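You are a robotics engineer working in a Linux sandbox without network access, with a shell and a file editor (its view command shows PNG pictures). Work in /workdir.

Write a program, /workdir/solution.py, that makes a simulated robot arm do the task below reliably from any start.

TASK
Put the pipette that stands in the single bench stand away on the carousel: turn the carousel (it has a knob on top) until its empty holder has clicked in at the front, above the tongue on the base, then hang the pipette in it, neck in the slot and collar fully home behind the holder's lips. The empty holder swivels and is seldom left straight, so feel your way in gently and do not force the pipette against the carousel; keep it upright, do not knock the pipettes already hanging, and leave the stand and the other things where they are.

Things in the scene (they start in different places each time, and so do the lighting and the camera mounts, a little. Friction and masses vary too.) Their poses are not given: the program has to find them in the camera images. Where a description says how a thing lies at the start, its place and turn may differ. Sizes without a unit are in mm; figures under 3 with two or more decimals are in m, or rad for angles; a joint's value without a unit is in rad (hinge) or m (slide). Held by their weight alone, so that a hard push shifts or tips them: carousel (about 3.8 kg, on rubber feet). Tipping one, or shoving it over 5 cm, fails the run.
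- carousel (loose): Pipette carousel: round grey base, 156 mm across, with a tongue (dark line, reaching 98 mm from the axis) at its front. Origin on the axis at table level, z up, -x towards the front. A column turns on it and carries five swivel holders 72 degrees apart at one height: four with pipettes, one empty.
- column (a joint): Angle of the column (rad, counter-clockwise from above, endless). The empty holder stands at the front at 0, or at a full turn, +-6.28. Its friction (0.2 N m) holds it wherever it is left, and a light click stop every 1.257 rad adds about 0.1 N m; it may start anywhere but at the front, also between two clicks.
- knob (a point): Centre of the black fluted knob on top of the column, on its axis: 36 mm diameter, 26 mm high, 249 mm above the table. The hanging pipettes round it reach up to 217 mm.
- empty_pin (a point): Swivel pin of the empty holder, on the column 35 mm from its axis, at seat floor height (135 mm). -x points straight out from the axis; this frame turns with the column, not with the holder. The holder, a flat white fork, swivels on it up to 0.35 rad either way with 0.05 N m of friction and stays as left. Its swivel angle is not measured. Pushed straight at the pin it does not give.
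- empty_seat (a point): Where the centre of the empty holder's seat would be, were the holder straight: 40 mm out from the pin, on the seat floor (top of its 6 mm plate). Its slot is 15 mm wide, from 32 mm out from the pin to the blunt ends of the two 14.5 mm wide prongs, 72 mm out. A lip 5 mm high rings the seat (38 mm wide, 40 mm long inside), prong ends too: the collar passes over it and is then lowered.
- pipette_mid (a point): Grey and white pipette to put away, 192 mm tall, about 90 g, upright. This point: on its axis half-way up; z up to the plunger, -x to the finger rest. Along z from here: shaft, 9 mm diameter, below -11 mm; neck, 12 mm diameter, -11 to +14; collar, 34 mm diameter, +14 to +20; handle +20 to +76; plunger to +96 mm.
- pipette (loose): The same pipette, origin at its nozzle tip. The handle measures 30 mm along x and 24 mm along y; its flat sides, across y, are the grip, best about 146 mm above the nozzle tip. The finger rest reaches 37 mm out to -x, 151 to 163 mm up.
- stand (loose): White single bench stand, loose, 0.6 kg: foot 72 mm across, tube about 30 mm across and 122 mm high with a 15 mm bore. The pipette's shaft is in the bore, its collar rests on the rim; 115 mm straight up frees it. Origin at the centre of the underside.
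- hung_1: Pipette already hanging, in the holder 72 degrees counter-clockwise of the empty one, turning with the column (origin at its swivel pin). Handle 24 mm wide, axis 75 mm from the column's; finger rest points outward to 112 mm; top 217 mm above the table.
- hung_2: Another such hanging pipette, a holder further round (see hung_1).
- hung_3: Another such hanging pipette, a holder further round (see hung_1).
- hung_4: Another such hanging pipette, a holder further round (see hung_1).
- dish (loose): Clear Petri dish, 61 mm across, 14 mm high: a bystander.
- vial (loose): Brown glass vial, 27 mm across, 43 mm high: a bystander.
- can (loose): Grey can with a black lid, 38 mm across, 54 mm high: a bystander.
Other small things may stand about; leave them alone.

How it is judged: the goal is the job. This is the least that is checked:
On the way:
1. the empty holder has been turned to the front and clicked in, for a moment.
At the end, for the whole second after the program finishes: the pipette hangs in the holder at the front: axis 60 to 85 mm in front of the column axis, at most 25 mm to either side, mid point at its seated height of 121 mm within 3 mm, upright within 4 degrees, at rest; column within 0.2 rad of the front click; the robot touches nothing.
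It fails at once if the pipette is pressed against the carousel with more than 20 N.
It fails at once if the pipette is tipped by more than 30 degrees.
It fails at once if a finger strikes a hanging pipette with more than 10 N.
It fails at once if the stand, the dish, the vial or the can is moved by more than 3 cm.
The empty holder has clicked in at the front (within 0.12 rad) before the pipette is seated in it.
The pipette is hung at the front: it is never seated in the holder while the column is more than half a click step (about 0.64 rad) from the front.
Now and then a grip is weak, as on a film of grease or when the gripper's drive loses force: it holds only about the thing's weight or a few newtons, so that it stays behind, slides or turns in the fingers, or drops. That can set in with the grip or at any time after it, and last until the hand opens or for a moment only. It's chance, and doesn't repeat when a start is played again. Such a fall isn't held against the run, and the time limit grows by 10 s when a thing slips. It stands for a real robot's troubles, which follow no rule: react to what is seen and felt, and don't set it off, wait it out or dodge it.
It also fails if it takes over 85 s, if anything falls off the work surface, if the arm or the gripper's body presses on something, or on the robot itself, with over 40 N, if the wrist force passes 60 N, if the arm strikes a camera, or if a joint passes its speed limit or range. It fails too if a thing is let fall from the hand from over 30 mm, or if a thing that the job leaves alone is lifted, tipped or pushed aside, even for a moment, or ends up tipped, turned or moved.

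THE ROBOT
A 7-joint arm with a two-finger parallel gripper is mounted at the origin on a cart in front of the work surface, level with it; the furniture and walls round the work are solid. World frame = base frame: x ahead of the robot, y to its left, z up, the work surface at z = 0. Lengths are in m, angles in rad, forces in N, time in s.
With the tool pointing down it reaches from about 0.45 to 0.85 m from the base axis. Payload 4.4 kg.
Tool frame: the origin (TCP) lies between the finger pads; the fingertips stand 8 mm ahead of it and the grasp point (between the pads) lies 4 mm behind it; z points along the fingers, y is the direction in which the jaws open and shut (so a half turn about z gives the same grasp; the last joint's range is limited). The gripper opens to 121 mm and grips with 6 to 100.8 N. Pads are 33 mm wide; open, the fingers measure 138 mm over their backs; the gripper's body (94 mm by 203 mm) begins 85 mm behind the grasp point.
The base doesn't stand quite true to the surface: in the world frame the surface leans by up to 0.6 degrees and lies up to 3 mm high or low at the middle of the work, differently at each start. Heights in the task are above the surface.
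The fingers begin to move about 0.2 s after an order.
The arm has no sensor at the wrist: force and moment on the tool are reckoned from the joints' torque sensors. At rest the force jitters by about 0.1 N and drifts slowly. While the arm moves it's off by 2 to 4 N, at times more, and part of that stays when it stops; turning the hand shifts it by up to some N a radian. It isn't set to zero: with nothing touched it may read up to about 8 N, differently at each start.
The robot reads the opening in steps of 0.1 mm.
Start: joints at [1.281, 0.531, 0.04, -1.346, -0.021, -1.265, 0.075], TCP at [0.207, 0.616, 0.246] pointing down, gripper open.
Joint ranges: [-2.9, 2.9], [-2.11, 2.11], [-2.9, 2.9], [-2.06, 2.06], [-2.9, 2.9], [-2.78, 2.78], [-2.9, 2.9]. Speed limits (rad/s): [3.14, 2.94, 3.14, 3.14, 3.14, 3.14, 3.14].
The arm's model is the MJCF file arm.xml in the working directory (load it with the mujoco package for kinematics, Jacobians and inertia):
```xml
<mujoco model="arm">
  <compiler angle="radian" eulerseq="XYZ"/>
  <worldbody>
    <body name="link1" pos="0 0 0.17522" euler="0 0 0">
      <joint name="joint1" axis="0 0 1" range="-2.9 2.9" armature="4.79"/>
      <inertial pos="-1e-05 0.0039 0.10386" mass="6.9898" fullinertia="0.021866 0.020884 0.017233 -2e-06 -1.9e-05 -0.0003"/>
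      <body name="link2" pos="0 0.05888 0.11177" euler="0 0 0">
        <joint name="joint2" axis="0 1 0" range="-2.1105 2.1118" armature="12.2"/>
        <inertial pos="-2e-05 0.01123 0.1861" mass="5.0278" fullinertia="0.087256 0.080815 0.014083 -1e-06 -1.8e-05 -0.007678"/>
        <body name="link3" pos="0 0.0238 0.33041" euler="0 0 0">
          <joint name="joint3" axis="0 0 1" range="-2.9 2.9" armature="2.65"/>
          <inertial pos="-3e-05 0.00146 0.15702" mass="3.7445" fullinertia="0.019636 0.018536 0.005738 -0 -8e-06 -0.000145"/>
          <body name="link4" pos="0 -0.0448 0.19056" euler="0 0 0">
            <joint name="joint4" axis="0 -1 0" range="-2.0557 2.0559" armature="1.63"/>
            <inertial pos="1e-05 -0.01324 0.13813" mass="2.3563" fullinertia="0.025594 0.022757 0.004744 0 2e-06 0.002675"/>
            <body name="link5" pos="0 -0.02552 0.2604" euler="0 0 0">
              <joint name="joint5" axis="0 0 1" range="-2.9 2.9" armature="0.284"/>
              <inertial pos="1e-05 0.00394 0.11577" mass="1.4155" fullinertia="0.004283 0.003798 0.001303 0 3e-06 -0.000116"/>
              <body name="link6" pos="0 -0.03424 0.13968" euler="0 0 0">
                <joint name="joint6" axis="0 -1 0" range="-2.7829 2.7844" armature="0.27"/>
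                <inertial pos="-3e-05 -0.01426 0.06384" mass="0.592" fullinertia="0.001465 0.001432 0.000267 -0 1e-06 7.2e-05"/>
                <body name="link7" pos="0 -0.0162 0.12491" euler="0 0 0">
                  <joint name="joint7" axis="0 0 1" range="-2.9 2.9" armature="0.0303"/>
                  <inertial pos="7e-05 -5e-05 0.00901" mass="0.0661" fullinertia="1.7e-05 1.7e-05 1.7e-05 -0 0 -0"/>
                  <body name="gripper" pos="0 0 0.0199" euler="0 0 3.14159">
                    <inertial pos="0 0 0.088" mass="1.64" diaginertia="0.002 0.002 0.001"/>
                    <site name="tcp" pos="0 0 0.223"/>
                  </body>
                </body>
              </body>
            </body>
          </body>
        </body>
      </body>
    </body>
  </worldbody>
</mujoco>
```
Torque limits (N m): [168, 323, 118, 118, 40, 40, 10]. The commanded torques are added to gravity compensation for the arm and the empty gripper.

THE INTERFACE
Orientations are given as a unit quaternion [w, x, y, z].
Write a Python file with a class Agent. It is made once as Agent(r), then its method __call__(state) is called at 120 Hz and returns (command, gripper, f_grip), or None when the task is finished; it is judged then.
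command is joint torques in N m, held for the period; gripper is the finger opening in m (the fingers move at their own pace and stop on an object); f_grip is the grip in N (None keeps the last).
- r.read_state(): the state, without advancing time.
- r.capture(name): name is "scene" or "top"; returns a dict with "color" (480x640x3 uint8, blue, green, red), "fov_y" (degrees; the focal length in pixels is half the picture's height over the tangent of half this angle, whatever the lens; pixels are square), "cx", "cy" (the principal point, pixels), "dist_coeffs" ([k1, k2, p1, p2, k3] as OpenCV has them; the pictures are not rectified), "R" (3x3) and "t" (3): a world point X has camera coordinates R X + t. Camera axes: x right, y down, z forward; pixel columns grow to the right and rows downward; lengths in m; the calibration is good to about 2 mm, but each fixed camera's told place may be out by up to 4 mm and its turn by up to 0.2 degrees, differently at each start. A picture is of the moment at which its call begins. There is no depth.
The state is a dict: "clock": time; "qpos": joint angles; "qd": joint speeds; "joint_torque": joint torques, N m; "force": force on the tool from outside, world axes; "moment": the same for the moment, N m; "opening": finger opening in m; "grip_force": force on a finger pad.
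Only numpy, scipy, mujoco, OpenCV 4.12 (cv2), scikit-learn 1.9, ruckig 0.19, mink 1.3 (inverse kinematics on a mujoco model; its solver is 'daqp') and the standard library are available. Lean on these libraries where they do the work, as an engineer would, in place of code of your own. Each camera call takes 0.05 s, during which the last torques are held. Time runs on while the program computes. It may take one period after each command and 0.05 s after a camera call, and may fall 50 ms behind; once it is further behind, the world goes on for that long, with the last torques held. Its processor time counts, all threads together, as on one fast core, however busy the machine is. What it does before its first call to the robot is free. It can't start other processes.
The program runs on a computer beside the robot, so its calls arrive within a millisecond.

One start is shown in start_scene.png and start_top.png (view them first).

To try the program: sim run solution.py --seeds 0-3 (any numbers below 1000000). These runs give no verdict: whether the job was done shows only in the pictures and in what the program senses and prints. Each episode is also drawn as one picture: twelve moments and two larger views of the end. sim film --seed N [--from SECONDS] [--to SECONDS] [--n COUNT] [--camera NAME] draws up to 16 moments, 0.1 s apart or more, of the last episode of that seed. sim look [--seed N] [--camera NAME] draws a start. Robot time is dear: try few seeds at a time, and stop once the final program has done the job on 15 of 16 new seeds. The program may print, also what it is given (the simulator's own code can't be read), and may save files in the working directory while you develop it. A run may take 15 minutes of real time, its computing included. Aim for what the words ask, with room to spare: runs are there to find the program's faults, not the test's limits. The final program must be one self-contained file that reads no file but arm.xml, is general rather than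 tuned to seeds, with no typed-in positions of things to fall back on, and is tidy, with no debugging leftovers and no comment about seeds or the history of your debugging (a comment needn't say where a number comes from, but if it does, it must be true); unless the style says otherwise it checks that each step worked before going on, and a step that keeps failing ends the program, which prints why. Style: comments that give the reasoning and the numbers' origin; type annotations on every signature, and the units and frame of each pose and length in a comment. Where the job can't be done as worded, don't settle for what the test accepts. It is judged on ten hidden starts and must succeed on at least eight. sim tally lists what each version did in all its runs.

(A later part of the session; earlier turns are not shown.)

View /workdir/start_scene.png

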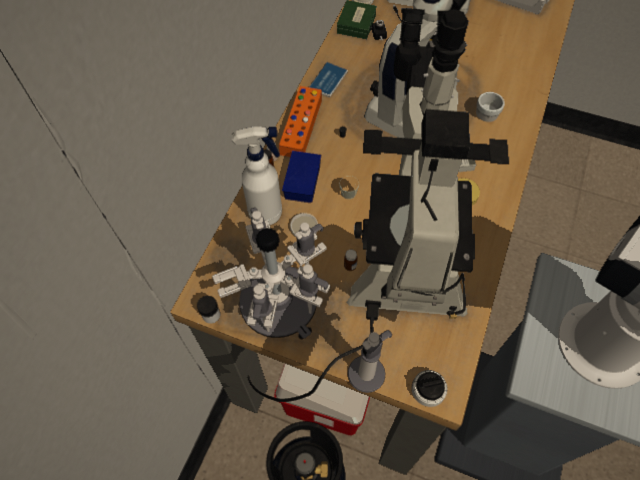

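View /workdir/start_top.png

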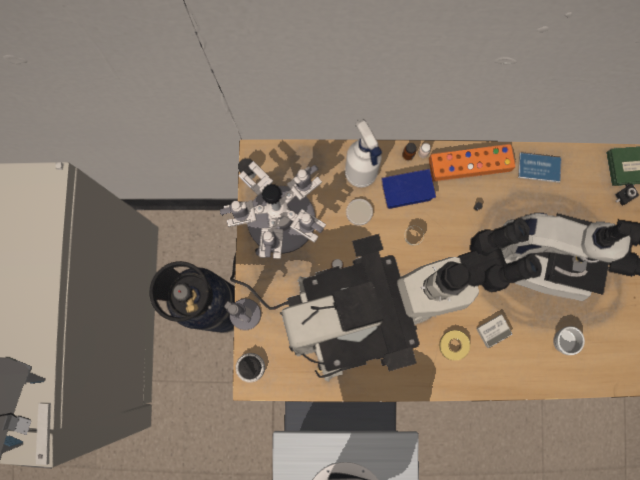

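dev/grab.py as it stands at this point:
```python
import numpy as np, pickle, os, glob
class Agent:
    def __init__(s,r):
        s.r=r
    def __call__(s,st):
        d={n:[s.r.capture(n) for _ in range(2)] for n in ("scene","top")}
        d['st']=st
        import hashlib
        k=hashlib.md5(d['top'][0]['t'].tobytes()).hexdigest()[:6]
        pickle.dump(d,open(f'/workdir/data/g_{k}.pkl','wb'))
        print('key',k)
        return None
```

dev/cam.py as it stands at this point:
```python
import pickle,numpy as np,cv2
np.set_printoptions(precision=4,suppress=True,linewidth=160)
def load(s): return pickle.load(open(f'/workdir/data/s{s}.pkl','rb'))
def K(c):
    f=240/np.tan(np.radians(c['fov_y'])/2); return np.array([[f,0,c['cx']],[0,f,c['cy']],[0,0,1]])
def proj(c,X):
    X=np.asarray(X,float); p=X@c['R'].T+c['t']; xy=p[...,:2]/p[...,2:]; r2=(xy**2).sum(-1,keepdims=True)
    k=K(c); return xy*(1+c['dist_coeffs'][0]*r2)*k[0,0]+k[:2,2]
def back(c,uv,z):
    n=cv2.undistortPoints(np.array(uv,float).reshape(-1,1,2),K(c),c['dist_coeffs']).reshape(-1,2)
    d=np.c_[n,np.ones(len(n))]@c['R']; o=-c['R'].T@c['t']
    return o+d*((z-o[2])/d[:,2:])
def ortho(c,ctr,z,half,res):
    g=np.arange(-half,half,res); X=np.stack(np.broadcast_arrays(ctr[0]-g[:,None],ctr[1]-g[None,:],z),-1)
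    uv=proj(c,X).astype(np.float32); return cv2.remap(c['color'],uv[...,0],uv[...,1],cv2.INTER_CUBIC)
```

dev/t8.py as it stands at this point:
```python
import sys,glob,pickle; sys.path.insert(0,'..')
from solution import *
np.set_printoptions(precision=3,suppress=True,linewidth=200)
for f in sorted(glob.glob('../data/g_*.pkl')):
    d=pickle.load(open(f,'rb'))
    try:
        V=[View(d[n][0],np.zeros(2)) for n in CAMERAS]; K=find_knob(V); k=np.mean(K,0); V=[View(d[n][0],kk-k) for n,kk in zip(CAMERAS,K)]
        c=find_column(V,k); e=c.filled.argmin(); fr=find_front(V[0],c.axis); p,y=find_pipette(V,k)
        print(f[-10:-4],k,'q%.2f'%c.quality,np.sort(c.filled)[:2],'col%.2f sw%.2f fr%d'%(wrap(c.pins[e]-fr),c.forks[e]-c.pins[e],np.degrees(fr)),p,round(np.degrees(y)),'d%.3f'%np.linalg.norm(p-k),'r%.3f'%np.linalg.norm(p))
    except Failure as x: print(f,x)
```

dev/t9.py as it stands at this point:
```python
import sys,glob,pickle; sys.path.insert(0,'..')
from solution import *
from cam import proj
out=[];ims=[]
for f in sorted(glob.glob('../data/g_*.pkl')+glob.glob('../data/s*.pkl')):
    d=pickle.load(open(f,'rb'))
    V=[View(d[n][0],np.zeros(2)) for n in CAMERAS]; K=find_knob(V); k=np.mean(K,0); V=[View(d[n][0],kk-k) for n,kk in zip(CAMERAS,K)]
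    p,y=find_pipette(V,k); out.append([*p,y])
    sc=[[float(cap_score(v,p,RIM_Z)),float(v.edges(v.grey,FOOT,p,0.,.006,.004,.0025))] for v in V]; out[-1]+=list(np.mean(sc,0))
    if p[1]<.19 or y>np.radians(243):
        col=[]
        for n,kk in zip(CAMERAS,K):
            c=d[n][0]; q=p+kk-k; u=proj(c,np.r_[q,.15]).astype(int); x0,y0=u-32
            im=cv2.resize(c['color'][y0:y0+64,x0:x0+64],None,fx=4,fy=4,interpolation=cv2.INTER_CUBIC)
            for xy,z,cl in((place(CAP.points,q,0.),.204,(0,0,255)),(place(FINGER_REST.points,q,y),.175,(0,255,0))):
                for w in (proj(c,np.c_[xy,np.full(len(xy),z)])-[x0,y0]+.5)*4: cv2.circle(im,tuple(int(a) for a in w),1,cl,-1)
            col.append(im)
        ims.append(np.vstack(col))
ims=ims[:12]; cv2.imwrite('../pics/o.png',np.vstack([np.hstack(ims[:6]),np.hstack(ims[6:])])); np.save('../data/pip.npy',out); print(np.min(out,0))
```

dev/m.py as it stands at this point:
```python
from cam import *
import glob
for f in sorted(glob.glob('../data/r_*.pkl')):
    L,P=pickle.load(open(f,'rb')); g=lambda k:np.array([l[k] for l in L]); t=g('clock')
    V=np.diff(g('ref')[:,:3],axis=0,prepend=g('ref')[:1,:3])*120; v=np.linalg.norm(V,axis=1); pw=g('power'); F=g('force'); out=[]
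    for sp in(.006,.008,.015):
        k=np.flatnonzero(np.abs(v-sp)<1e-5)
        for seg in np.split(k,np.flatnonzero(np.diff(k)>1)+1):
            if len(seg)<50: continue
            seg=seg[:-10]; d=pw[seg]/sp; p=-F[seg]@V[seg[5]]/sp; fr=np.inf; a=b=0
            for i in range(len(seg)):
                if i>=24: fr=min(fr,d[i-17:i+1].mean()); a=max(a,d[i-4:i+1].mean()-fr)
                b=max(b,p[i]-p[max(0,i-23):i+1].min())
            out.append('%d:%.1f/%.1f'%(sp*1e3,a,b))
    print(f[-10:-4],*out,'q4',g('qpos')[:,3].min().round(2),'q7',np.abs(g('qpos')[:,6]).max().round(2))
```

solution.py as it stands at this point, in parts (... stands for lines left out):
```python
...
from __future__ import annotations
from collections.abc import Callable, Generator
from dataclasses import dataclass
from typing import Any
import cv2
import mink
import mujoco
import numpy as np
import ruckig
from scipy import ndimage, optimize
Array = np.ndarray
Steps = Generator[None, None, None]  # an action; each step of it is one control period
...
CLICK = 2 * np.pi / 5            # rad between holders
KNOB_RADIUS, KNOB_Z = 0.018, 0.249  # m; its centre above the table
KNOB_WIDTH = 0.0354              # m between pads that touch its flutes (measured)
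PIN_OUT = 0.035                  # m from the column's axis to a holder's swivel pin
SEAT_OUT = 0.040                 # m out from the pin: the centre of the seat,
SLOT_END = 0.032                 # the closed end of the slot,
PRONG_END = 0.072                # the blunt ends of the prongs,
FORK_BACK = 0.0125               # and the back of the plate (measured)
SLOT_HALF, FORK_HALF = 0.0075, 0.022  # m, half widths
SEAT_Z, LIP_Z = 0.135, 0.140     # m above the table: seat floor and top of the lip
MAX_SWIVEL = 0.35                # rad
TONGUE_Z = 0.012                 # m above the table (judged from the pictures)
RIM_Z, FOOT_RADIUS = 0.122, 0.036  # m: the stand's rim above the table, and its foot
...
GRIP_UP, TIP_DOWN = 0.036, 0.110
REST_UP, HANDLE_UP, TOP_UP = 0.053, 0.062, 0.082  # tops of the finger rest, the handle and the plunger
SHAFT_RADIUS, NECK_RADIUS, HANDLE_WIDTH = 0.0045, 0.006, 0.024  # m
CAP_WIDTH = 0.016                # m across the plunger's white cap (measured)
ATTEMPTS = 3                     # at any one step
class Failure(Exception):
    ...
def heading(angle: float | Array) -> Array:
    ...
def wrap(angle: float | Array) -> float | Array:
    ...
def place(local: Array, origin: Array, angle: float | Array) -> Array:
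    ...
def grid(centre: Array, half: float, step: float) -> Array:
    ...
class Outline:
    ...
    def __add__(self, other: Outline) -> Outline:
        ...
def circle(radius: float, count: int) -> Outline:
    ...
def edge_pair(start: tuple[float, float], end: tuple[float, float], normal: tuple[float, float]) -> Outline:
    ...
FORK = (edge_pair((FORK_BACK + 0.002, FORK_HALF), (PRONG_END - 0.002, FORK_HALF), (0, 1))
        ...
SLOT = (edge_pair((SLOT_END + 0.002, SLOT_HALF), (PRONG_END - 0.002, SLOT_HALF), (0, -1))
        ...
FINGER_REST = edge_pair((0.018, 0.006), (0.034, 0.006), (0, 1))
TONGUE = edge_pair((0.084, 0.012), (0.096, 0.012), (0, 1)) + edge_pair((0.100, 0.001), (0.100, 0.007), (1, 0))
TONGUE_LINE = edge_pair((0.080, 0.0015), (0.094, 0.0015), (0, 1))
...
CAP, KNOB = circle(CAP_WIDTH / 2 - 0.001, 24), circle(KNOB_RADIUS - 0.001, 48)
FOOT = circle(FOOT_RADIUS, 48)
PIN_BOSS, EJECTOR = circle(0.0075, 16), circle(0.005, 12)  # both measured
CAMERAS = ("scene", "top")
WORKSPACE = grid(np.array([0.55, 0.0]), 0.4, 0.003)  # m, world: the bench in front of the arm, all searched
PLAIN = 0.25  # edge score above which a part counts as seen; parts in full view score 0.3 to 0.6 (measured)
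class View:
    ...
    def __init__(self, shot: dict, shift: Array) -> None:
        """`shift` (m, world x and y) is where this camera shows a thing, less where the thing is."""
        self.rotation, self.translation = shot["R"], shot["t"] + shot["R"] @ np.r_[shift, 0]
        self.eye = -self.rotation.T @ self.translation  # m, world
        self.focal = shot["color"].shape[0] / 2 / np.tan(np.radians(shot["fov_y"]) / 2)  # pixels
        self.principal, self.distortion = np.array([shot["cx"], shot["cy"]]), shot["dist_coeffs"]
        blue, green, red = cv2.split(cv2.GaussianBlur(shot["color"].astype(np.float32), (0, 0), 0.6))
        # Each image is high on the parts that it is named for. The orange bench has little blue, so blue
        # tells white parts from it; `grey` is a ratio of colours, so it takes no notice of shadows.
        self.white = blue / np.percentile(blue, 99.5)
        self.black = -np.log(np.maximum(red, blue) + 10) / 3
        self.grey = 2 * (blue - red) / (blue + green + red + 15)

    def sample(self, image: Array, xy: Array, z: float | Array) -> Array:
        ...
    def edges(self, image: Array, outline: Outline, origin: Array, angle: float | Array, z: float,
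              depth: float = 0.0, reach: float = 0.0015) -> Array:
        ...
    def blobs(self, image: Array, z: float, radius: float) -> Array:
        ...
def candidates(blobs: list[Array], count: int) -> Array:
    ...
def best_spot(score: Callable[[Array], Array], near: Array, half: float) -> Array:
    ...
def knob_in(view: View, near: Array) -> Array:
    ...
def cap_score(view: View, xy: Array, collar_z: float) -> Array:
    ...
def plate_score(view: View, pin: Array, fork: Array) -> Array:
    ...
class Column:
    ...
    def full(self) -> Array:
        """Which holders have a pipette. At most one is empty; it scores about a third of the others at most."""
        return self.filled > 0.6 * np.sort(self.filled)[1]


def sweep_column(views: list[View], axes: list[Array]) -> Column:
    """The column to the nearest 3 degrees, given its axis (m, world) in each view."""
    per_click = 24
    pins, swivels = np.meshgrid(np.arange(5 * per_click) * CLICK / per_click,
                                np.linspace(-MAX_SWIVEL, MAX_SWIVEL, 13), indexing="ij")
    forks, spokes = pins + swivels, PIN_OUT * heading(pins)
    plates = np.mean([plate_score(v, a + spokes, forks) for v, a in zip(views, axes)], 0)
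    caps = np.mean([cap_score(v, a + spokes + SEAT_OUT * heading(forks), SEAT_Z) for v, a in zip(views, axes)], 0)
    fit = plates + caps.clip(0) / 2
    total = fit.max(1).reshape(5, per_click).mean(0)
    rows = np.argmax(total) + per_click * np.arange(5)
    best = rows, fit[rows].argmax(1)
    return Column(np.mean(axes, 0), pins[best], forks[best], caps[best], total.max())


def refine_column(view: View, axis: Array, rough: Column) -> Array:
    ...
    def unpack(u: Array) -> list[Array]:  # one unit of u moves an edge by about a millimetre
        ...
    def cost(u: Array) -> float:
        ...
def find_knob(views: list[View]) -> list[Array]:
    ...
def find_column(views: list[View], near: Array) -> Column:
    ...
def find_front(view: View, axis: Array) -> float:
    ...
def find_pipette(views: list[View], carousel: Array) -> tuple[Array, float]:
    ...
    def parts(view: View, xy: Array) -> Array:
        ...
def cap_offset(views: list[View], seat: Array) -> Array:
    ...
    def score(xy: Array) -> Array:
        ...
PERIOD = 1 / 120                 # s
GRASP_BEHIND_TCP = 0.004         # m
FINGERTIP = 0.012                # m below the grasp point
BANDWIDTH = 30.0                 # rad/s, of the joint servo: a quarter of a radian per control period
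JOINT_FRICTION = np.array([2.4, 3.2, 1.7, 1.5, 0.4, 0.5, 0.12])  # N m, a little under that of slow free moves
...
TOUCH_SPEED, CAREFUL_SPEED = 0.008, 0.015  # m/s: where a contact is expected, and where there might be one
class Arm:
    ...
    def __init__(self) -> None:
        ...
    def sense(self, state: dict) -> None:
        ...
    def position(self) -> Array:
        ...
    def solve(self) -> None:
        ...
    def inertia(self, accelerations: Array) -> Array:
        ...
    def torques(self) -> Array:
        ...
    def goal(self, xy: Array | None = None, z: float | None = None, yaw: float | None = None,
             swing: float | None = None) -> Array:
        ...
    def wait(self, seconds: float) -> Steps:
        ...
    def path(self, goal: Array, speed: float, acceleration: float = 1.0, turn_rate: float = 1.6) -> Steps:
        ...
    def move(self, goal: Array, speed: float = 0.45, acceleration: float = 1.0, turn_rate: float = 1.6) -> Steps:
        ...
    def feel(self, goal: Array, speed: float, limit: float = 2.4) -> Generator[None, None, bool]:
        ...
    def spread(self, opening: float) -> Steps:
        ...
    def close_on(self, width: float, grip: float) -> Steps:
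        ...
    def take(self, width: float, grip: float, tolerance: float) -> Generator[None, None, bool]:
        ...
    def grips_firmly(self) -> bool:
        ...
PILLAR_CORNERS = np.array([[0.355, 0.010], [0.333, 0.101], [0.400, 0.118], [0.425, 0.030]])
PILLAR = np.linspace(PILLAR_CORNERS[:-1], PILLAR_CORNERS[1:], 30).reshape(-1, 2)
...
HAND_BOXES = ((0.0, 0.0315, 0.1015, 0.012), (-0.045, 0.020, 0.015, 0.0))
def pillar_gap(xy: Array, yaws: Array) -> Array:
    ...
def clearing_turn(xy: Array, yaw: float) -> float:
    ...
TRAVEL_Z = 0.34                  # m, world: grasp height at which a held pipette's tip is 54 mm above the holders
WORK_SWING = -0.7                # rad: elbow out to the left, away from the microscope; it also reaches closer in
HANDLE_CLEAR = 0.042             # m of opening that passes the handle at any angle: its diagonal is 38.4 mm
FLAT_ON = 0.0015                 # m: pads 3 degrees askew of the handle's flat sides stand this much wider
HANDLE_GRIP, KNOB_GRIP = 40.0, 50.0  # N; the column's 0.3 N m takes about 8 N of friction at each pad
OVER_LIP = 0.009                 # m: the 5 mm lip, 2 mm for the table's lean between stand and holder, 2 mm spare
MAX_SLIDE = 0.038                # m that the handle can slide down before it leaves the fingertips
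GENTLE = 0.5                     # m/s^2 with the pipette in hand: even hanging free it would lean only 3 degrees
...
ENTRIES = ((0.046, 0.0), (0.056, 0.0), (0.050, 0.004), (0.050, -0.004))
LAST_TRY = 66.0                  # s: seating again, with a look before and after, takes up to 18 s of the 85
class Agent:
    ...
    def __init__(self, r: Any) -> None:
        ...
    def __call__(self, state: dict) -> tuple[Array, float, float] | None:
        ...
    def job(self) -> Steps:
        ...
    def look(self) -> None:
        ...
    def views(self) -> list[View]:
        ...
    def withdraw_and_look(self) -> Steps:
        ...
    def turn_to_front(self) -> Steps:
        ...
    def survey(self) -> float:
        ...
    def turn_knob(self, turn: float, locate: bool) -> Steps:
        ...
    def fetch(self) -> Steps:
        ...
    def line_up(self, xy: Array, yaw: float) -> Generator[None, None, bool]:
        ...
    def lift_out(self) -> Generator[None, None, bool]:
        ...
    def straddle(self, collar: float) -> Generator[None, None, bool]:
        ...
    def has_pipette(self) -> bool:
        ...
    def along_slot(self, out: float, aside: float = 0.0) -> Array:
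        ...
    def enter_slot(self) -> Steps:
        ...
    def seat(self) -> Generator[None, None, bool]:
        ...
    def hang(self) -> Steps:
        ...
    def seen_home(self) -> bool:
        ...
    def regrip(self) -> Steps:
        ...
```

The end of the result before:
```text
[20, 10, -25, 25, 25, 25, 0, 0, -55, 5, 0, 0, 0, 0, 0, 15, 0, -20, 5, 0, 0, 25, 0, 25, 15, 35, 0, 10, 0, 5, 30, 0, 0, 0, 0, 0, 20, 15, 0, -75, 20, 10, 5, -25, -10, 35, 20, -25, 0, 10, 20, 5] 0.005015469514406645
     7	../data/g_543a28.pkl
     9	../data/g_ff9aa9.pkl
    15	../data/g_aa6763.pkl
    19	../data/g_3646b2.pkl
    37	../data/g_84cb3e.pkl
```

```bash
cd /workdir/dev; cat work.py dbg_tail.py > run.py; cd ..; for s in 56 34 28; do sim run dev/run.py --seeds $s | grep -v -E 'touch |column'; done
```

```text
seed 56: ran (47.38 s, 1.38 s of it while the program computed)
  peaks (forces smoothed over 0.04 s; joint_speed as a share of its limit): {'wrist_N': 6.44, 'joint_speed': 0.51}
  printed:
    6.4 closed 0.0356 6.0001 -2.3575
    10.7 closed 0.0348 49.9998 1.2058
    13.3 knob touched - seen [-0.0025  0.0017]
    16.2 pipette [0.4159 0.1996] 210.0
    16.2 turn 0.0
    20.6 table 0.0
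    26.1 closed 0.0239 39.9937 -0.1108
    27.8 lifted 0.0239 39.9938
    40.6 end True 0.0383
    42.2 seat True 0.0 0.0239 39.9953
    45.7 final 0.0109 -0.0083 [0.4583 0.4714 0.4472 0.444  0.4693]
    45.7 hung [-0.0002  0.0002] 0.4616
    Done: the pipette hangs at the front of the carousel.
    key 5cd13d
seed 56 drawn, picture: /workdir/pics/film_71_56.png
1 run
seed 34: ran (48.73 s, 1.93 s of it while the program computed)
  peaks (forces smoothed over 0.04 s; joint_speed as a share of its limit): {'wrist_N': 6.5, 'joint_speed': 0.51}
  printed:
    7.2 closed 0.0353 6.0006 -0.9212
    11.4 closed 0.0346 49.9976 -0.9503
    14.4 knob touched - seen [0.0011 0.0022]
    17.3 pipette [0.3872 0.2199] 239.0
    17.3 turn 0.0
    21.8 table -0.0018
    27.3 closed 0.0239 39.9848 0.0347
    29.0 lifted 0.0239 39.9846
    41.9 end True 0.0388
    43.5 seat True -0.0004 0.0239 39.9825
    47.0 final -0.0044 -0.0118 [0.4696 0.452  0.4141 0.3866 0.478 ]
    47.0 hung [-0.0008 -0.0008] 0.4316
    Done: the pipette hangs at the front of the carousel.
    key 3c46c2
seed 34 drawn, picture: /workdir/pics/film_72_34.png
1 run
seed 28: ran (47.57 s, 1.68 s of it while the program computed)
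  peaks (forces smoothed over 0.04 s; joint_speed as a share of its limit): {'wrist_N': 5.17, 'joint_speed': 0.51}
  printed:
    6.3 closed 0.0356 6.0 1.7899
    10.4 closed 0.0348 49.9998 0.5793
    13.3 knob touched - seen [ 0.001  -0.0043]
    16.1 pipette [0.366  0.2111] 251.0
    16.1 turn 0.0
    20.5 table 0.0019
    25.9 closed 0.0239 39.9673 0.141
    27.6 lifted 0.0239 39.9659
    41.0 end True 0.0389
    42.3 seat True 0.0013 0.0239 39.9624
    45.8 final -0.0129 0.003 [0.4203 0.4771 0.4653 0.4069 0.453 ]
    45.8 hung [-0.0006  0.0002] 0.4702
    Done: the pipette hangs at the front of the carousel.
    key 5d3648
seed 28 drawn, picture: /workdir/pics/film_73_28.png
1 run
```

```bash
cd /workdir; cat > dev/match.py <<'E'
import subprocess,pickle,cv2,numpy as np,os
T={k:pickle.load(open(f'data/g_{k}.pkl','rb'))['scene'][0]['color'].astype(float) for k in('84cb3e','aa6763','ff9aa9','3646b2')}
for s in range(20,60):
    p=subprocess.run(['sim','look','--seed',str(s)],capture_output=True,text=True).stdout.split()[-1]; im=cv2.imread(p).astype(float); os.remove(p)
    for k,t in T.items():
        if np.abs(im-t).mean()<3: print(k,s)
E
python dev/match.py
```

```text
ff9aa9 29
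aa6763 35
3646b2 38
84cb3e 57
```

```bash
cd /workdir; for s in 29 35 57; do sim run dev/run.py --seeds $s | grep -v -E 'column'; done
```

```text
seed 29: ran (52.91 s, 1.39 s of it while the program computed)
  peaks (forces smoothed over 0.04 s; joint_speed as a share of its limit): {'wrist_N': 5.75, 'joint_speed': 0.52}
  printed:
    5.7 touch 0.7515 0.0384 0.0015
    6.5 closed 0.0356 6.0 -0.8099
    10.1 touch 0.7307 0.0365 0.0005
    10.8 closed 0.0348 50.0 -1.2017
    13.0 knob touched - seen [-0.0009  0.0013]
    15.9 pipette [0.3936 0.1805] 197.0
    15.9 turn -75.0
    20.9 table -0.0007
    23.7 closed 0.0162 12.0007 0.3182
    32.0 closed 0.0239 39.9751 0.1294
    33.7 lifted 0.0239 39.9743
    46.3 end True 0.0383
    47.8 seat True 0.0004 0.0239 39.9793
    51.3 final -0.0157 0.0117 [0.4585 0.4304 0.4136 0.424  0.4822]
    51.3 hung [-0.0002  0.0017] 0.4265
    Done: the pipette hangs at the front of the carousel.
    key ff9aa9
seed 29 drawn, picture: /workdir/pics/film_74_29.png
1 run
seed 35: ran (51.73 s, 1.09 s of it while the program computed)
  peaks (forces smoothed over 0.04 s; joint_speed as a share of its limit): {'wrist_N': 5.84, 'joint_speed': 0.51}
  printed:
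    5.7 touch 0.9089 0.0386 0.0016
    6.5 closed 0.0355 6.0 -2.2573
    9.7 touch 0.7595 0.041 0.0028
    10.6 closed 0.0346 50.0 -2.3611
    12.8 knob touched - seen [0.0004 0.0033]
    15.7 pipette [0.419 0.159] 191.0
    15.7 turn 10.0
    20.0 table 0.0014
    22.7 closed 0.0167 2.497 -0.3216
    The grip is weak; gripping again.
    24.8 closed 0.0162 12.0019 -0.4117
    30.5 touch -0.6817 0.0243 -0.0001
    31.2 closed 0.0239 39.978 -1.0756
    32.9 lifted 0.0239 39.9769
    45.0 end True 0.039
    46.6 seat True -0.0002 0.0239 39.9758
    50.1 final -0.0014 -0.0184 [0.4672 0.4672 0.3249 0.4353 0.4612]
    50.1 hung [-0.0005 -0.0004] 0.4184
    Done: the pipette hangs at the front of the carousel.
    key aa6763
seed 35 drawn, picture: /workdir/pics/film_75_35.png
1 run
seed 57: ran (47.17 s, 1.12 s of it while the program computed)
  peaks (forces smoothed over 0.04 s; joint_speed as a share of its limit): {'wrist_N': 5.69, 'joint_speed': 0.51}
  printed:
    5.9 touch -0.8363 0.036 -0.0003
    6.6 closed 0.0356 6.0 0.2786
    10.0 touch 0.7109 0.0392 0.0019
    10.8 closed 0.0348 50.0001 -2.6864
    13.1 knob touched - seen [0.0013 0.0013]
    16.0 pipette [0.4125 0.1564] 216.0
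    16.0 turn 0.0
    20.4 table -0.0007
    25.8 closed 0.0239 39.9992 -0.4829
    27.5 lifted 0.0239 39.9999
    40.4 end True 0.0382
    41.8 seat True 0.0008 0.0239 39.9993
    45.3 final -0.01 -0.0057 [0.4445 0.4597 0.4221 0.4238 0.4632]
    45.3 hung [-0.0008  0.0005] 0.4248
    Done: the pipette hangs at the front of the carousel.
    key 84cb3e
seed 57 drawn, picture: /workdir/pics/film_76_57.png
1 run
```

```bash
cd /workdir; sim run solution.py --seeds 200-207 | grep -v drawn
```

```text
seed 200: ran (50.81 s, 1.04 s of it while the program computed)
  peaks (forces smoothed over 0.04 s; joint_speed as a share of its limit): {'wrist_N': 5.8, 'joint_speed': 0.51}
  printed:
    Done: the pipette hangs at the front of the carousel.
seed 201: ran (47.78 s, 1.13 s of it while the program computed)
  peaks (forces smoothed over 0.04 s; joint_speed as a share of its limit): {'wrist_N': 5.58, 'joint_speed': 0.51}
  printed:
    Done: the pipette hangs at the front of the carousel.
seed 202: ran (48.88 s, 1.46 s of it while the program computed)
  peaks (forces smoothed over 0.04 s; joint_speed as a share of its limit): {'wrist_N': 5.81, 'joint_speed': 0.51}
  printed:
    Done: the pipette hangs at the front of the carousel.
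seed 203: ran (51.27 s, 0.94 s of it while the program computed)
  peaks (forces smoothed over 0.04 s; joint_speed as a share of its limit): {'wrist_N': 5.95, 'joint_speed': 0.51}
  printed:
    Done: the pipette hangs at the front of the carousel.
seed 204: ran (51.62 s, 1.0 s of it while the program computed)
  peaks (forces smoothed over 0.04 s; joint_speed as a share of its limit): {'wrist_N': 5.92, 'joint_speed': 0.51}
  printed:
    Done: the pipette hangs at the front of the carousel.
seed 205: ran (2.22 s, 0.82 s of it while the program computed)
  peaks (forces smoothed over 0.04 s; joint_speed as a share of its limit): {'wrist_N': 0.03, 'joint_speed': 0.0}
  printed:
    Stopped: the carousel shows no empty holder.
seed 206: ran (47.78 s, 0.97 s of it while the program computed)
  peaks (forces smoothed over 0.04 s; joint_speed as a share of its limit): {'wrist_N': 6.02, 'joint_speed': 0.51}
  printed:
    Done: the pipette hangs at the front of the carousel.
seed 207: ran (50.07 s, 1.04 s of it while the program computed)
  peaks (forces smoothed over 0.04 s; joint_speed as a share of its limit): {'wrist_N': 6.67, 'joint_speed': 0.51}
  printed:
    Done: the pipette hangs at the front of the carousel.
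8 run
```

```bash
cd /workdir; k=$(sim run dev/grab.py --seeds 205 | grep key | awk '{print $2}'); cd dev; cat > t11.py <<E
import sys,pickle; sys.path.insert(0,'..')
from solution import *
from cam import ortho
d=pickle.load(open('../data/g_$k.pkl','rb')); print('$k')
V=[View(d[n][0],np.zeros(2)) for n in CAMERAS]; K=find_knob(V); print(K); c=sweep_column(V,K); print(c)
for v,k in zip(V,K): print(cap_score(v,k+PIN_OUT*heading(c.pins)+SEAT_OUT*heading(c.forks),SEAT_Z))
cv2.imwrite('../pics/o.png',np.hstack([ortho(d[n][0],k,.217,.15,.0004) for n,k in zip(CAMERAS,K)]))
E
python t11.py
```

View /workdir/pics/o.png

```text
039732
[array([0.6111, 0.1284]), array([0.6089, 0.1304])]
Column(axis=array([0.61  , 0.1294]), pins=array([0.4712, 1.7279, 2.9845, 4.2412, 5.4978]), forks=array([0.5879, 1.8445, 2.9845, 4.1828, 5.7895]), filled=array([0.2401, 0.2465, 0.1926, 0.3334, 0.1622], dtype=float32), quality=np.float32(0.37098014))
[0.2684 0.2607 0.2252 0.4128 0.0209]
[0.2119 0.2324 0.1599 0.2541 0.3034]
```

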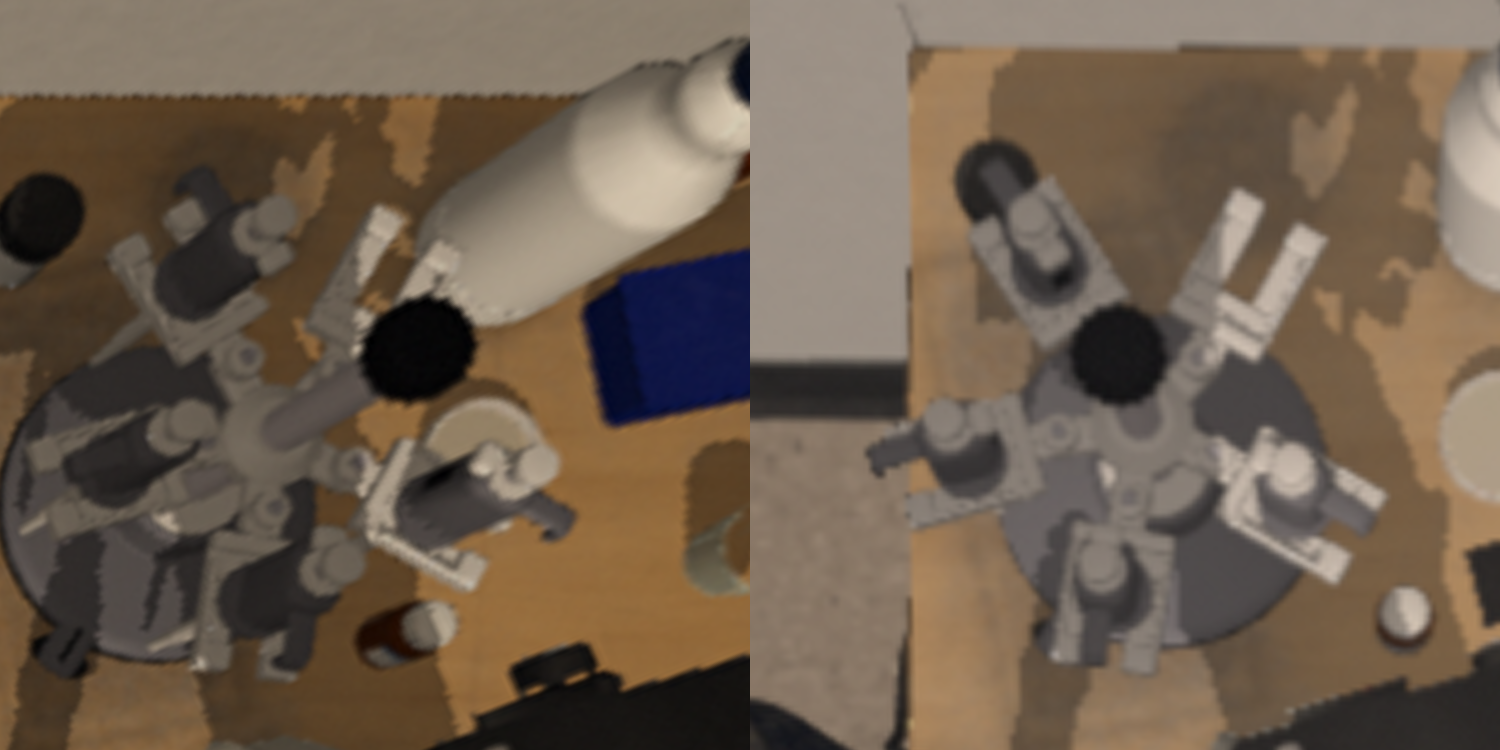

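```bash
cd /workdir/dev; cat > t12.py <<'E'
import sys,glob,pickle; import numpy as np,cv2
from multiprocessing import Pool
src=open('../solution.py').read()
src=src.replace('''caps = np.mean([cap_score(v, a + spokes + SEAT_OUT * heading(forks), SEAT_Z) for v, a in zip(views, axes)], 0)''','''caps = AGG([cap_score(v, a + spokes + SEAT_OUT * heading(forks), SEAT_Z) for v, a in zip(views, axes)], 0)''')
W={'glob':'blue / np.percentile(blue, 99.5)','local':'blue / np.maximum(cv2.blur(cv2.dilate(blue, np.ones((15, 15))), (15, 15)), 0.4 * np.percentile(blue, 99.5))','log':'0.6*np.log(blue + 20)'}
files=sorted(glob.glob('../data/g_*.pkl')+glob.glob('../data/s*.pkl'))
def go(a):
    w,agg,shade=a; import types; m=types.ModuleType('m'); sys.modules['m']=m; G=m.__dict__; G['AGG']=getattr(np,agg); exec(src.replace(W['glob'],W[w]),G); cv2.setNumThreads(1); out=[]
    for i,f in enumerate(files):
        d=pickle.load(open(f,'rb')); S=[dict(d[n][0]) for n in m.CAMERAS]
        if shade:
            rng=np.random.default_rng(i)
            for s in S:
                z=cv2.GaussianBlur(rng.normal(size=(480,640)),(0,0),14); k=cv2.GaussianBlur(np.where(z<np.percentile(z,65),.58,1.),(0,0),.7); s['color']=(s['color']*k[...,None]).astype(np.uint8)
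        try:
            V=[m.View(s,np.zeros(2)) for s in S]; K=m.find_knob(V); k=np.mean(K,0); V=[m.View(s,kk-k) for s,kk in zip(S,K)]
            c=m.sweep_column(V,[k,k]); e=c.filled.argmin(); F=[m.refine_column(v,k,c) for v in V]; fs=np.sort(c.filled)
            seat=[x[:2]+.035*m.heading(x[2+e])+.046*m.heading(x[7+e]) for x in F]
            fr=m.find_front(V[0],k); p,y=m.find_pipette(V,k)
            out.append([c.quality,fs[0]/fs[1],fs[1],1e3*np.linalg.norm(seat[0]-seat[1]),*((seat[0]+2*seat[1])/3),*p,y,fr])
        except m.Failure as x: out.append([np.nan]*10)
    return np.array(out)
A=[(w,agg,sh) for w,agg in(('glob','mean'),('glob','min'),('local','min'),('log','min')) for sh in(0,1)]
R=Pool(4).map(go,A); ref=R[2]
for a,r in zip(A,R):
    print(a,'fail',np.isnan(r[:,0]).sum(),'qmin %.2f'%np.nanmin(r[:,0]),'ratio',np.sort(np.nan_to_num(r[:,1]))[-3:].round(2),'full min %.2f'%np.nanmin(r[:,2]),'cam diff %.2f %.2f'%(np.nanmean(r[:,3]),np.nanmax(r[:,3])),'dseat',np.sort(np.nan_to_num(1e3*np.linalg.norm(r[:,4:6]-ref[:,4:6],axis=1)))[-3:].round(1),'dpip %.1f dyaw %.2f dfront %.2f'%(1e3*np.nanmax(np.abs(r[:,6:8]-ref[:,6:8])),np.nanmax(np.abs(r[:,8]-ref[:,8])),np.nanmax(np.abs(r[:,9]-ref[:,9]))))
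E
OMP_NUM_THREADS=1 OPENBLAS_NUM_THREADS=1 python t12.py
```

```text
('glob', 'mean', 0) fail 0 qmin 0.37 ratio [0.32 0.34 0.84] full min 0.19 cam diff 0.77 1.58 dseat [0.1 0.1 0.1] dpip 0.0 dyaw 0.00 dfront 0.00
('glob', 'mean', 1) fail 2 qmin 0.30 ratio [0.34 0.49 0.98] full min 0.18 cam diff 0.79 1.58 dseat [  0.2   0.2 151.1] dpip 4.0 dyaw 0.02 dfront 0.01
('glob', 'min', 0) fail 0 qmin 0.34 ratio [0.26 0.29 0.37] full min 0.16 cam diff 0.78 1.58 dseat [0. 0. 0.] dpip 0.0 dyaw 0.00 dfront 0.00
('glob', 'min', 1) fail 1 qmin 0.07 ratio [ 0.25  0.42 45.13] full min -0.00 cam diff 0.85 3.75 dseat [  0.2   0.2 199.5] dpip 4.0 dyaw 0.02 dfront 0.01
('local', 'min', 0) fail 0 qmin 0.38 ratio [0.26 0.31 0.44] full min 0.22 cam diff 0.78 1.57 dseat [0.1 0.1 0.1] dpip 0.1 dyaw 0.02 dfront 0.00
('local', 'min', 1) fail 4 qmin 0.37 ratio [0.38 0.46 0.57] full min 0.11 cam diff 0.79 1.58 dseat [0.2 0.2 0.2] dpip 1.1 dyaw 0.02 dfront 0.01
('log', 'min', 0) fail 0 qmin 0.31 ratio [0.33 0.47 0.52] full min 0.14 cam diff 0.77 1.66 dseat [0.1 0.1 0.1] dpip 0.5 dyaw 0.02 dfront 0.00
('log', 'min', 1) fail 1 qmin 0.08 ratio [ 0.45  0.63 19.37] full min -0.00 cam diff 0.88 5.66 dseat [  0.2   0.3 199.2] dpip 337.1 dyaw 1.52 dfront 0.01
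```

```bash
cd /workdir/dev; sed -i "s/^W={/src=src.replace('for view in views], 5)','for view in views], 12)').replace('for view in views], 16)','for view in views], 36)')\nW={/; s/(('glob','mean'),('glob','min'),('local','min'),('log','min'))/(('glob','min'),('local','min'))/; s/except m.Failure as x: /except m.Failure as x: print(a,f,x); /" t12.py; OMP_NUM_THREADS=1 OPENBLAS_NUM_THREADS=1 python t12.py
```

```text
('glob', 'min', 0) fail 0 qmin 0.34 ratio [0.26 0.29 0.37] full min 0.16 cam diff 0.78 1.58 dseat [0.1 0.1 0.1] dpip 0.1 dyaw 0.02 dfront 0.00
('glob', 'min', 1) fail 0 qmin 0.27 ratio [0.25 0.25 0.42] full min 0.11 cam diff 0.79 1.58 dseat [0.2 0.2 0.2] dpip 4.0 dyaw 0.02 dfront 0.01
('local', 'min', 0) fail 0 qmin 0.38 ratio [0.26 0.31 0.44] full min 0.22 cam diff 0.78 1.57 dseat [0. 0. 0.] dpip 0.0 dyaw 0.00 dfront 0.00
('local', 'min', 1) fail 0 qmin 0.37 ratio [0.38 0.46 0.57] full min 0.11 cam diff 0.79 1.58 dseat [0.2 0.2 0.2] dpip 1.1 dyaw 0.02 dfront 0.01
```

```bash
cd /workdir/dev; python - <<'E'
s=open('work.py').read()
def R(a,b,n=1):
    global s
    assert s.count(a)==n,(a,s.count(a))
    s=s.replace(a,b)
R('''        # Each image is high on the parts that it is named for. The orange bench has little blue, so blue
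        # tells white parts from it; `grey` is a ratio of colours, so it takes no notice of shadows.
        self.white = blue / np.percentile(blue, 99.5)
''','''        # Each image is high on the parts that it is named for, and goes by ratios, so that shade matters little.
        # The orange bench has little blue, so blue tells white parts from it.
        brightest_nearby = cv2.blur(cv2.dilate(blue, np.ones((15, 15))), (15, 15))
        self.white = blue / np.maximum(brightest_nearby, 0.4 * np.percentile(blue, 99.5))
''')
R("    caps = np.mean([cap_score(v, a + spokes","    # A cap must show in both views: in just one, a brightly lit prong can pass for it.\n    caps = np.min([cap_score(v, a + spokes")
R('for view in views], 5)','for view in views], 12)'); R('for view in views], 16)','for view in views], 36)')
R('At most one is empty; it scores about a third of the others at most.','At most one is empty; it scores under half of the others (measured).')
R('self.filled > 0.6 *','self.filled > 0.7 *')
open('work.py','w').write(s)
open('../solution.py','w').write(''.join(l for l in s.splitlines(True) if 'DEBUG(' not in l))
E
awk 'length>120{print FILENAME": "FNR": "length}' ../solution.py; cd ..; sim run solution.py --seeds 205 | grep -v drawn; sim run solution.py --seeds 300-307 | grep -v drawn
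```

```text
seed 205: ran (53.57 s, 1.75 s of it while the program computed)
  peaks (forces smoothed over 0.04 s; joint_speed as a share of its limit): {'wrist_N': 5.53, 'joint_speed': 0.51}
  printed:
    Done: the pipette hangs at the front of the carousel.
1 run
seed 300: ran (47.98 s, 2.15 s of it while the program computed)
  peaks (forces smoothed over 0.04 s; joint_speed as a share of its limit): {'wrist_N': 5.87, 'joint_speed': 0.51}
  printed:
    Done: the pipette hangs at the front of the carousel.
seed 301: ran (50.52 s, 1.4 s of it while the program computed)
  peaks (forces smoothed over 0.04 s; joint_speed as a share of its limit): {'wrist_N': 5.77, 'joint_speed': 0.51}
  printed:
    Done: the pipette hangs at the front of the carousel.
seed 302: ran (50.08 s, 2.55 s of it while the program computed)
  peaks (forces smoothed over 0.04 s; joint_speed as a share of its limit): {'wrist_N': 5.47, 'joint_speed': 0.51}
  printed:
    Done: the pipette hangs at the front of the carousel.
seed 303: ran (50.93 s, 2.08 s of it while the program computed)
  peaks (forces smoothed over 0.04 s; joint_speed as a share of its limit): {'wrist_N': 6.07, 'joint_speed': 0.51}
  printed:
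    Done: the pipette hangs at the front of the carousel.
seed 304: ran (49.69 s, 2.46 s of it while the program computed)
  peaks (forces smoothed over 0.04 s; joint_speed as a share of its limit): {'wrist_N': 6.43, 'joint_speed': 0.51}
  printed:
    Done: the pipette hangs at the front of the carousel.
seed 305: ran (60.22 s, 1.95 s of it while the program computed)
  peaks (forces smoothed over 0.04 s; joint_speed as a share of its limit): {'wrist_N': 5.6, 'joint_speed': 0.51}
  printed:
    The pipette may not be home in the holder; seating it again.
    Done: the pipette hangs at the front of the carousel.
seed 306: ran (51.84 s, 2.12 s of it while the program computed)
  peaks (forces smoothed over 0.04 s; joint_speed as a share of its limit): {'wrist_N': 6.19, 'joint_speed': 0.51}
  printed:
    The grip is weak; gripping again.
    Done: the pipette hangs at the front of the carousel.
seed 307: ran (49.41 s, 1.88 s of it while the program computed)
  peaks (forces smoothed over 0.04 s; joint_speed as a share of its limit): {'wrist_N': 6.08, 'joint_speed': 0.51}
  printed:
    Done: the pipette hangs at the front of the carousel.
8 run
```

```bash
cd /workdir; sim run solution.py --seeds 308-315 | grep -v drawn; python - <<'E'
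import cv2,glob,numpy as np
ims=[]
for s in range(300,316):
    im=cv2.imread(glob.glob(f'pics/film_*_{s}.png')[0]); c=cv2.resize(im[830:1090,750:1020],None,fx=1.5,fy=1.5,interpolation=cv2.INTER_CUBIC); cv2.putText(c,str(s),(4,16),0,.6,(0,255,255),2); ims.append(c)
cv2.imwrite('pics/o.png',np.vstack([np.hstack(ims[i:i+4]) for i in range(0,16,4)]))
E
```

View /workdir/pics/o.png

```text
seed 308: ran (52.46 s, 2.33 s of it while the program computed)
  peaks (forces smoothed over 0.04 s; joint_speed as a share of its limit): {'wrist_N': 5.73, 'joint_speed': 0.51}
  printed:
    Done: the pipette hangs at the front of the carousel.
seed 309: ran (49.87 s, 1.77 s of it while the program computed)
  peaks (forces smoothed over 0.04 s; joint_speed as a share of its limit): {'wrist_N': 5.83, 'joint_speed': 0.51}
  printed:
    Done: the pipette hangs at the front of the carousel.
seed 310: ran (49.3 s, 2.17 s of it while the program computed)
  peaks (forces smoothed over 0.04 s; joint_speed as a share of its limit): {'wrist_N': 5.77, 'joint_speed': 0.51}
  printed:
    Done: the pipette hangs at the front of the carousel.
seed 311: ran (48.46 s, 1.87 s of it while the program computed)
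  peaks (forces smoothed over 0.04 s; joint_speed as a share of its limit): {'wrist_N': 6.29, 'joint_speed': 0.51}
  printed:
    Done: the pipette hangs at the front of the carousel.
seed 312: ran (53.84 s, 2.01 s of it while the program computed)
  peaks (forces smoothed over 0.04 s; joint_speed as a share of its limit): {'wrist_N': 6.02, 'joint_speed': 0.51}
  printed:
    Done: the pipette hangs at the front of the carousel.
seed 313: ran (54.13 s, 2.02 s of it while the program computed)
  peaks (forces smoothed over 0.04 s; joint_speed as a share of its limit): {'wrist_N': 6.04, 'joint_speed': 0.51}
  printed:
    Done: the pipette hangs at the front of the carousel.
seed 314: ran (52.31 s, 1.68 s of it while the program computed)
  peaks (forces smoothed over 0.04 s; joint_speed as a share of its limit): {'wrist_N': 6.22, 'joint_speed': 0.51}
  printed:
    Done: the pipette hangs at the front of the carousel.
seed 315: ran (47.93 s, 1.78 s of it while the program computed)
  peaks (forces smoothed over 0.04 s; joint_speed as a share of its limit): {'wrist_N': 5.86, 'joint_speed': 0.51}
  printed:
    Done: the pipette hangs at the front of the carousel.
8 run
```

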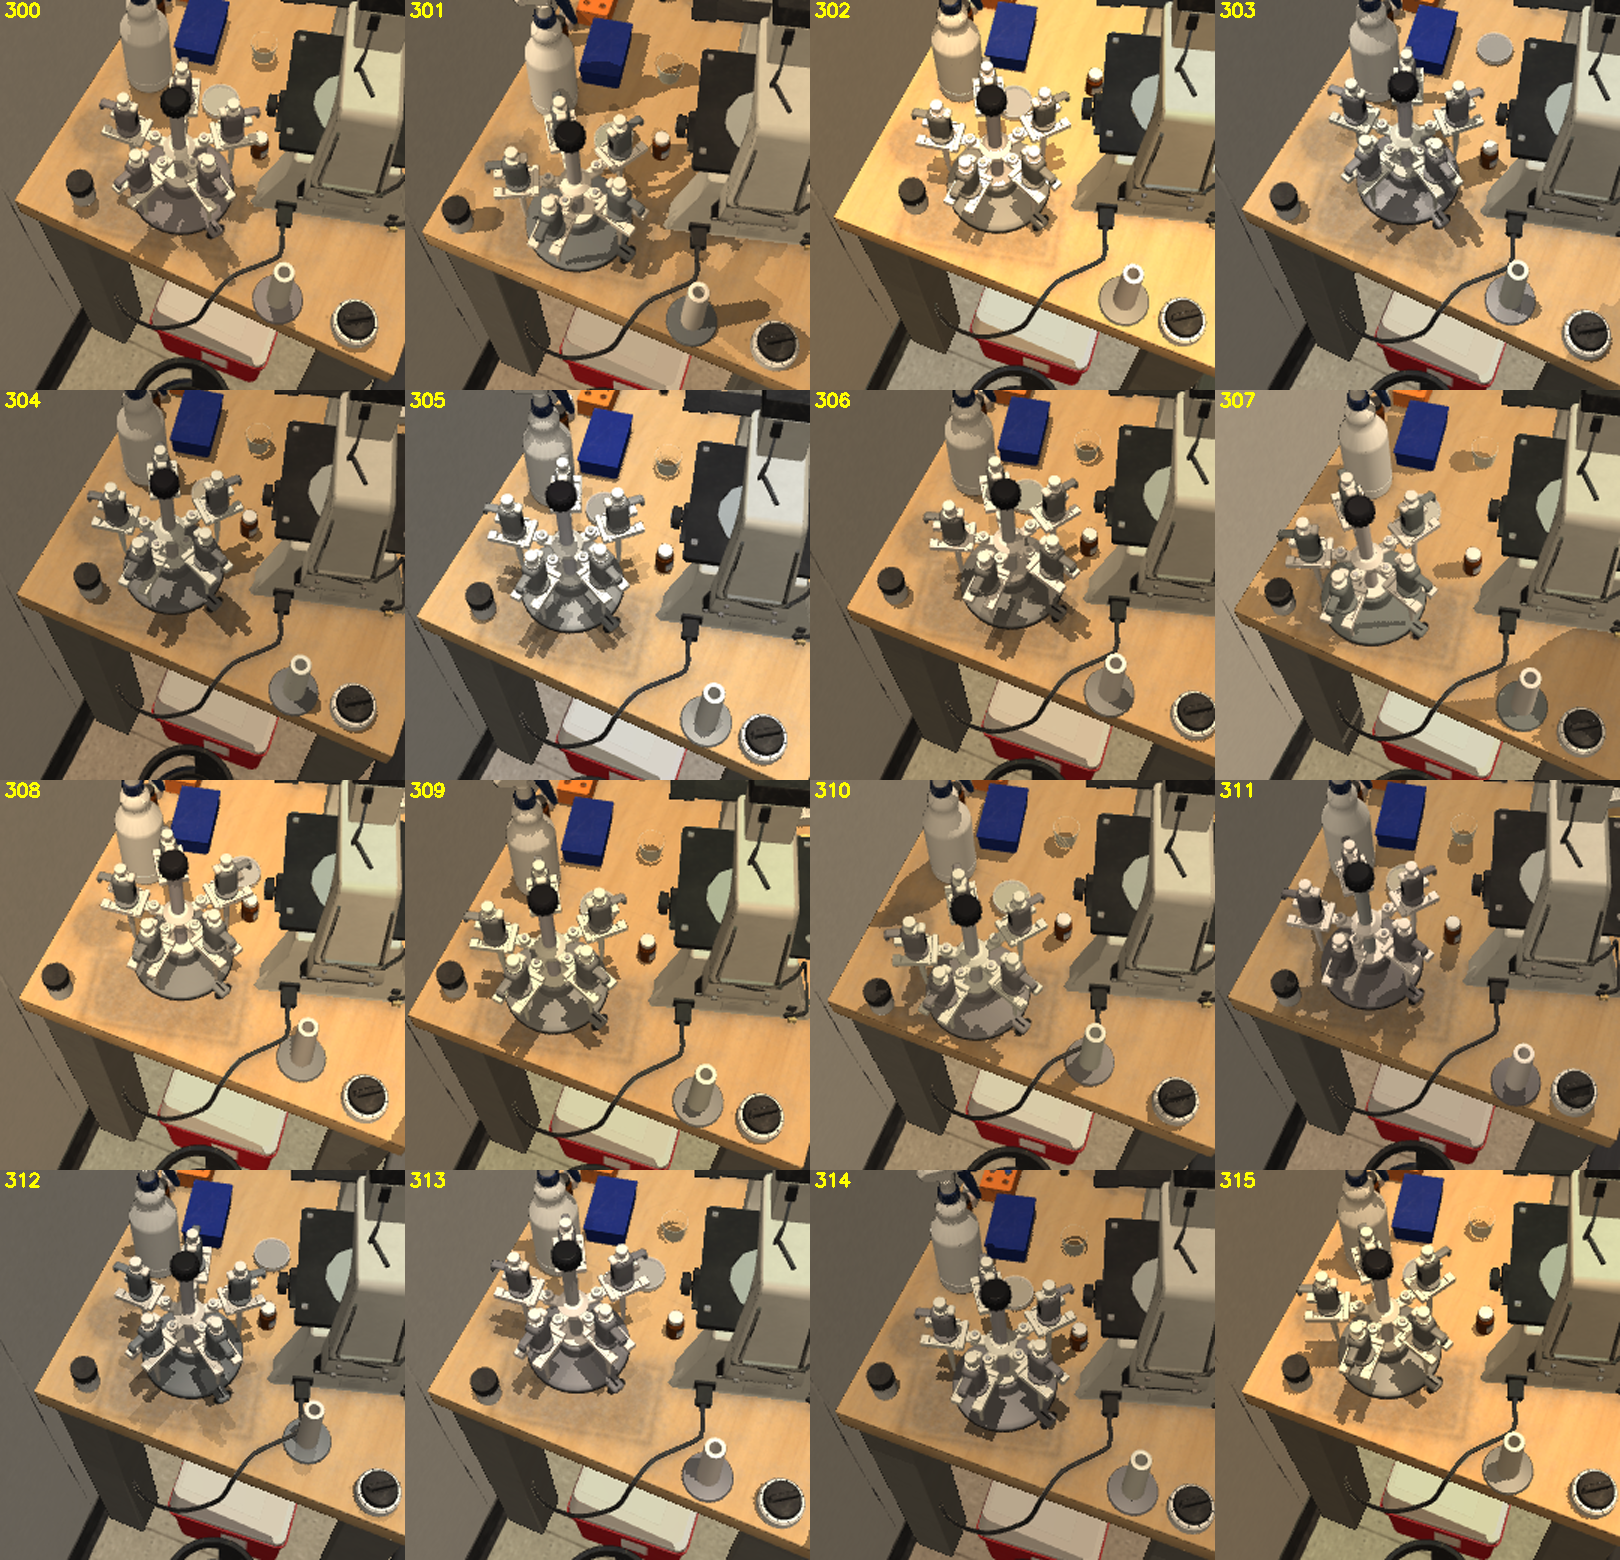

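```bash
cd /workdir/dev; python - <<'E'
import sys,glob,pickle; sys.path.insert(0,'..')
from solution import *
o=[]
for f in glob.glob('../data/r_*.pkl'):
    P=pickle.load(open(f,'rb'))[1]; A,B=[[View(s,np.zeros(2)) for s in p] for p in(P[0],P[-1])]
    K=find_knob(A); p,_=find_pipette(A,K[0])
    ft=[best_spot(lambda xy:v.edges(v.grey,FOOT,xy,0.,.006,.004,.0025),p,.009) for v in(A[0],B[0])]
    o.append([np.linalg.norm(ft[0]-ft[1]),np.linalg.norm(knob_in(B[1],K[1])-K[1])])
print(len(o),1e3*np.max(o,0))
E
cd ..; grep -n -i -E 'debug|seed' solution.py; rm -rf __pycache__; wc -l solution.py; sim tally | tail -15
```

```text
15 [0.55001587 0.63206333]
818 solution.py
versions 1-2: 54 runs
version 3, dev/probe.py: 1 runs, on seeds 11; peak wrist force 6 N, highest fall 0 mm, largest shift of a thing to be left alone 0 mm
version 4, dev/run.py: 1 runs, on seeds 0; peak wrist force 6 N, highest fall 0 mm, largest shift of a thing to be left alone 0 mm
version 5, dev/run.py: 4 runs, on seeds 1-4; peak wrist force 6 N, highest fall 0 mm, largest shift of a thing to be left alone 0 mm
version 6, dev/ia.py: 1 runs, on seeds 6; peak wrist force 6 N, highest fall 0 mm, largest shift of a thing to be left alone 0 mm
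version 7, dev/ib.py: 1 runs, on seeds 5; peak wrist force 6 N, highest fall 0 mm, largest shift of a thing to be left alone 0 mm
version 8, dev/ic.py: 1 runs, on seeds 8; peak wrist force 5 N, highest fall 9 mm, largest shift of a thing to be left alone 0 mm
version 9, dev/ic.py: 1 runs, on seeds 9; peak wrist force 6 N, highest fall 0 mm, largest shift of a thing to be left alone 0 mm
version 10, solution.py: 6 runs, on seeds 100-105; peak wrist force 6 N, highest fall 0 mm, largest shift of a thing to be left alone 0 mm
version 11, dev/run.py: 1 runs, on seeds 103; peak wrist force 5 N, highest fall 0 mm, largest shift of a thing to be left alone 0 mm
version 12, dev/run.py: 6 runs, on seeds 28-29,34-35,56-57; peak wrist force 6 N, highest fall 0 mm, largest shift of a thing to be left alone 0 mm
version 13, solution.py: 8 runs, on seeds 200-207; peak wrist force 7 N, highest fall 0 mm, largest shift of a thing to be left alone 0 mm
version 14, solution.py as it stands: 17 runs, on seeds 205,300-315; peak wrist force 6 N, highest fall 0 mm, largest shift of a thing to be left alone 0 mm
```

```bash
cd /workdir; grep -n -E '^(class|def|# ---)' solution.py | awk -F: '{print $1": "$2}' | cut -c1-90; grep -E '^\s*def ' solution.py | awk '{print $2}' | cut -d'(' -f1 | sort | uniq -d
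```

```text
30: # ---------------------------------------------------------------- geometry
53: class Failure(Exception)
57: def heading(angle
62: def wrap(angle
67: def place(local
73: def grid(centre
79: # ---------------------------------------------------------------- vision
81: class Outline
90: def circle(radius
96: def edge_pair(start
123: class View
173: def candidates(blobs
181: def best_spot(score
190: def knob_in(view
195: def cap_score(view
200: def plate_score(view
206: class Column
220: def sweep_column(views
236: def refine_column(view
256: def find_knob(views
263: def find_column(views
274: def find_front(view
285: def find_pipette(views
309: def cap_offset(views
320: # ---------------------------------------------------------------- arm
330: class Arm
509: # ---------------------------------------------------------------- keeping off the mi
519: def pillar_gap(xy
529: def clearing_turn(xy
541: # ---------------------------------------------------------------- task
556: class Agent
__init__
```

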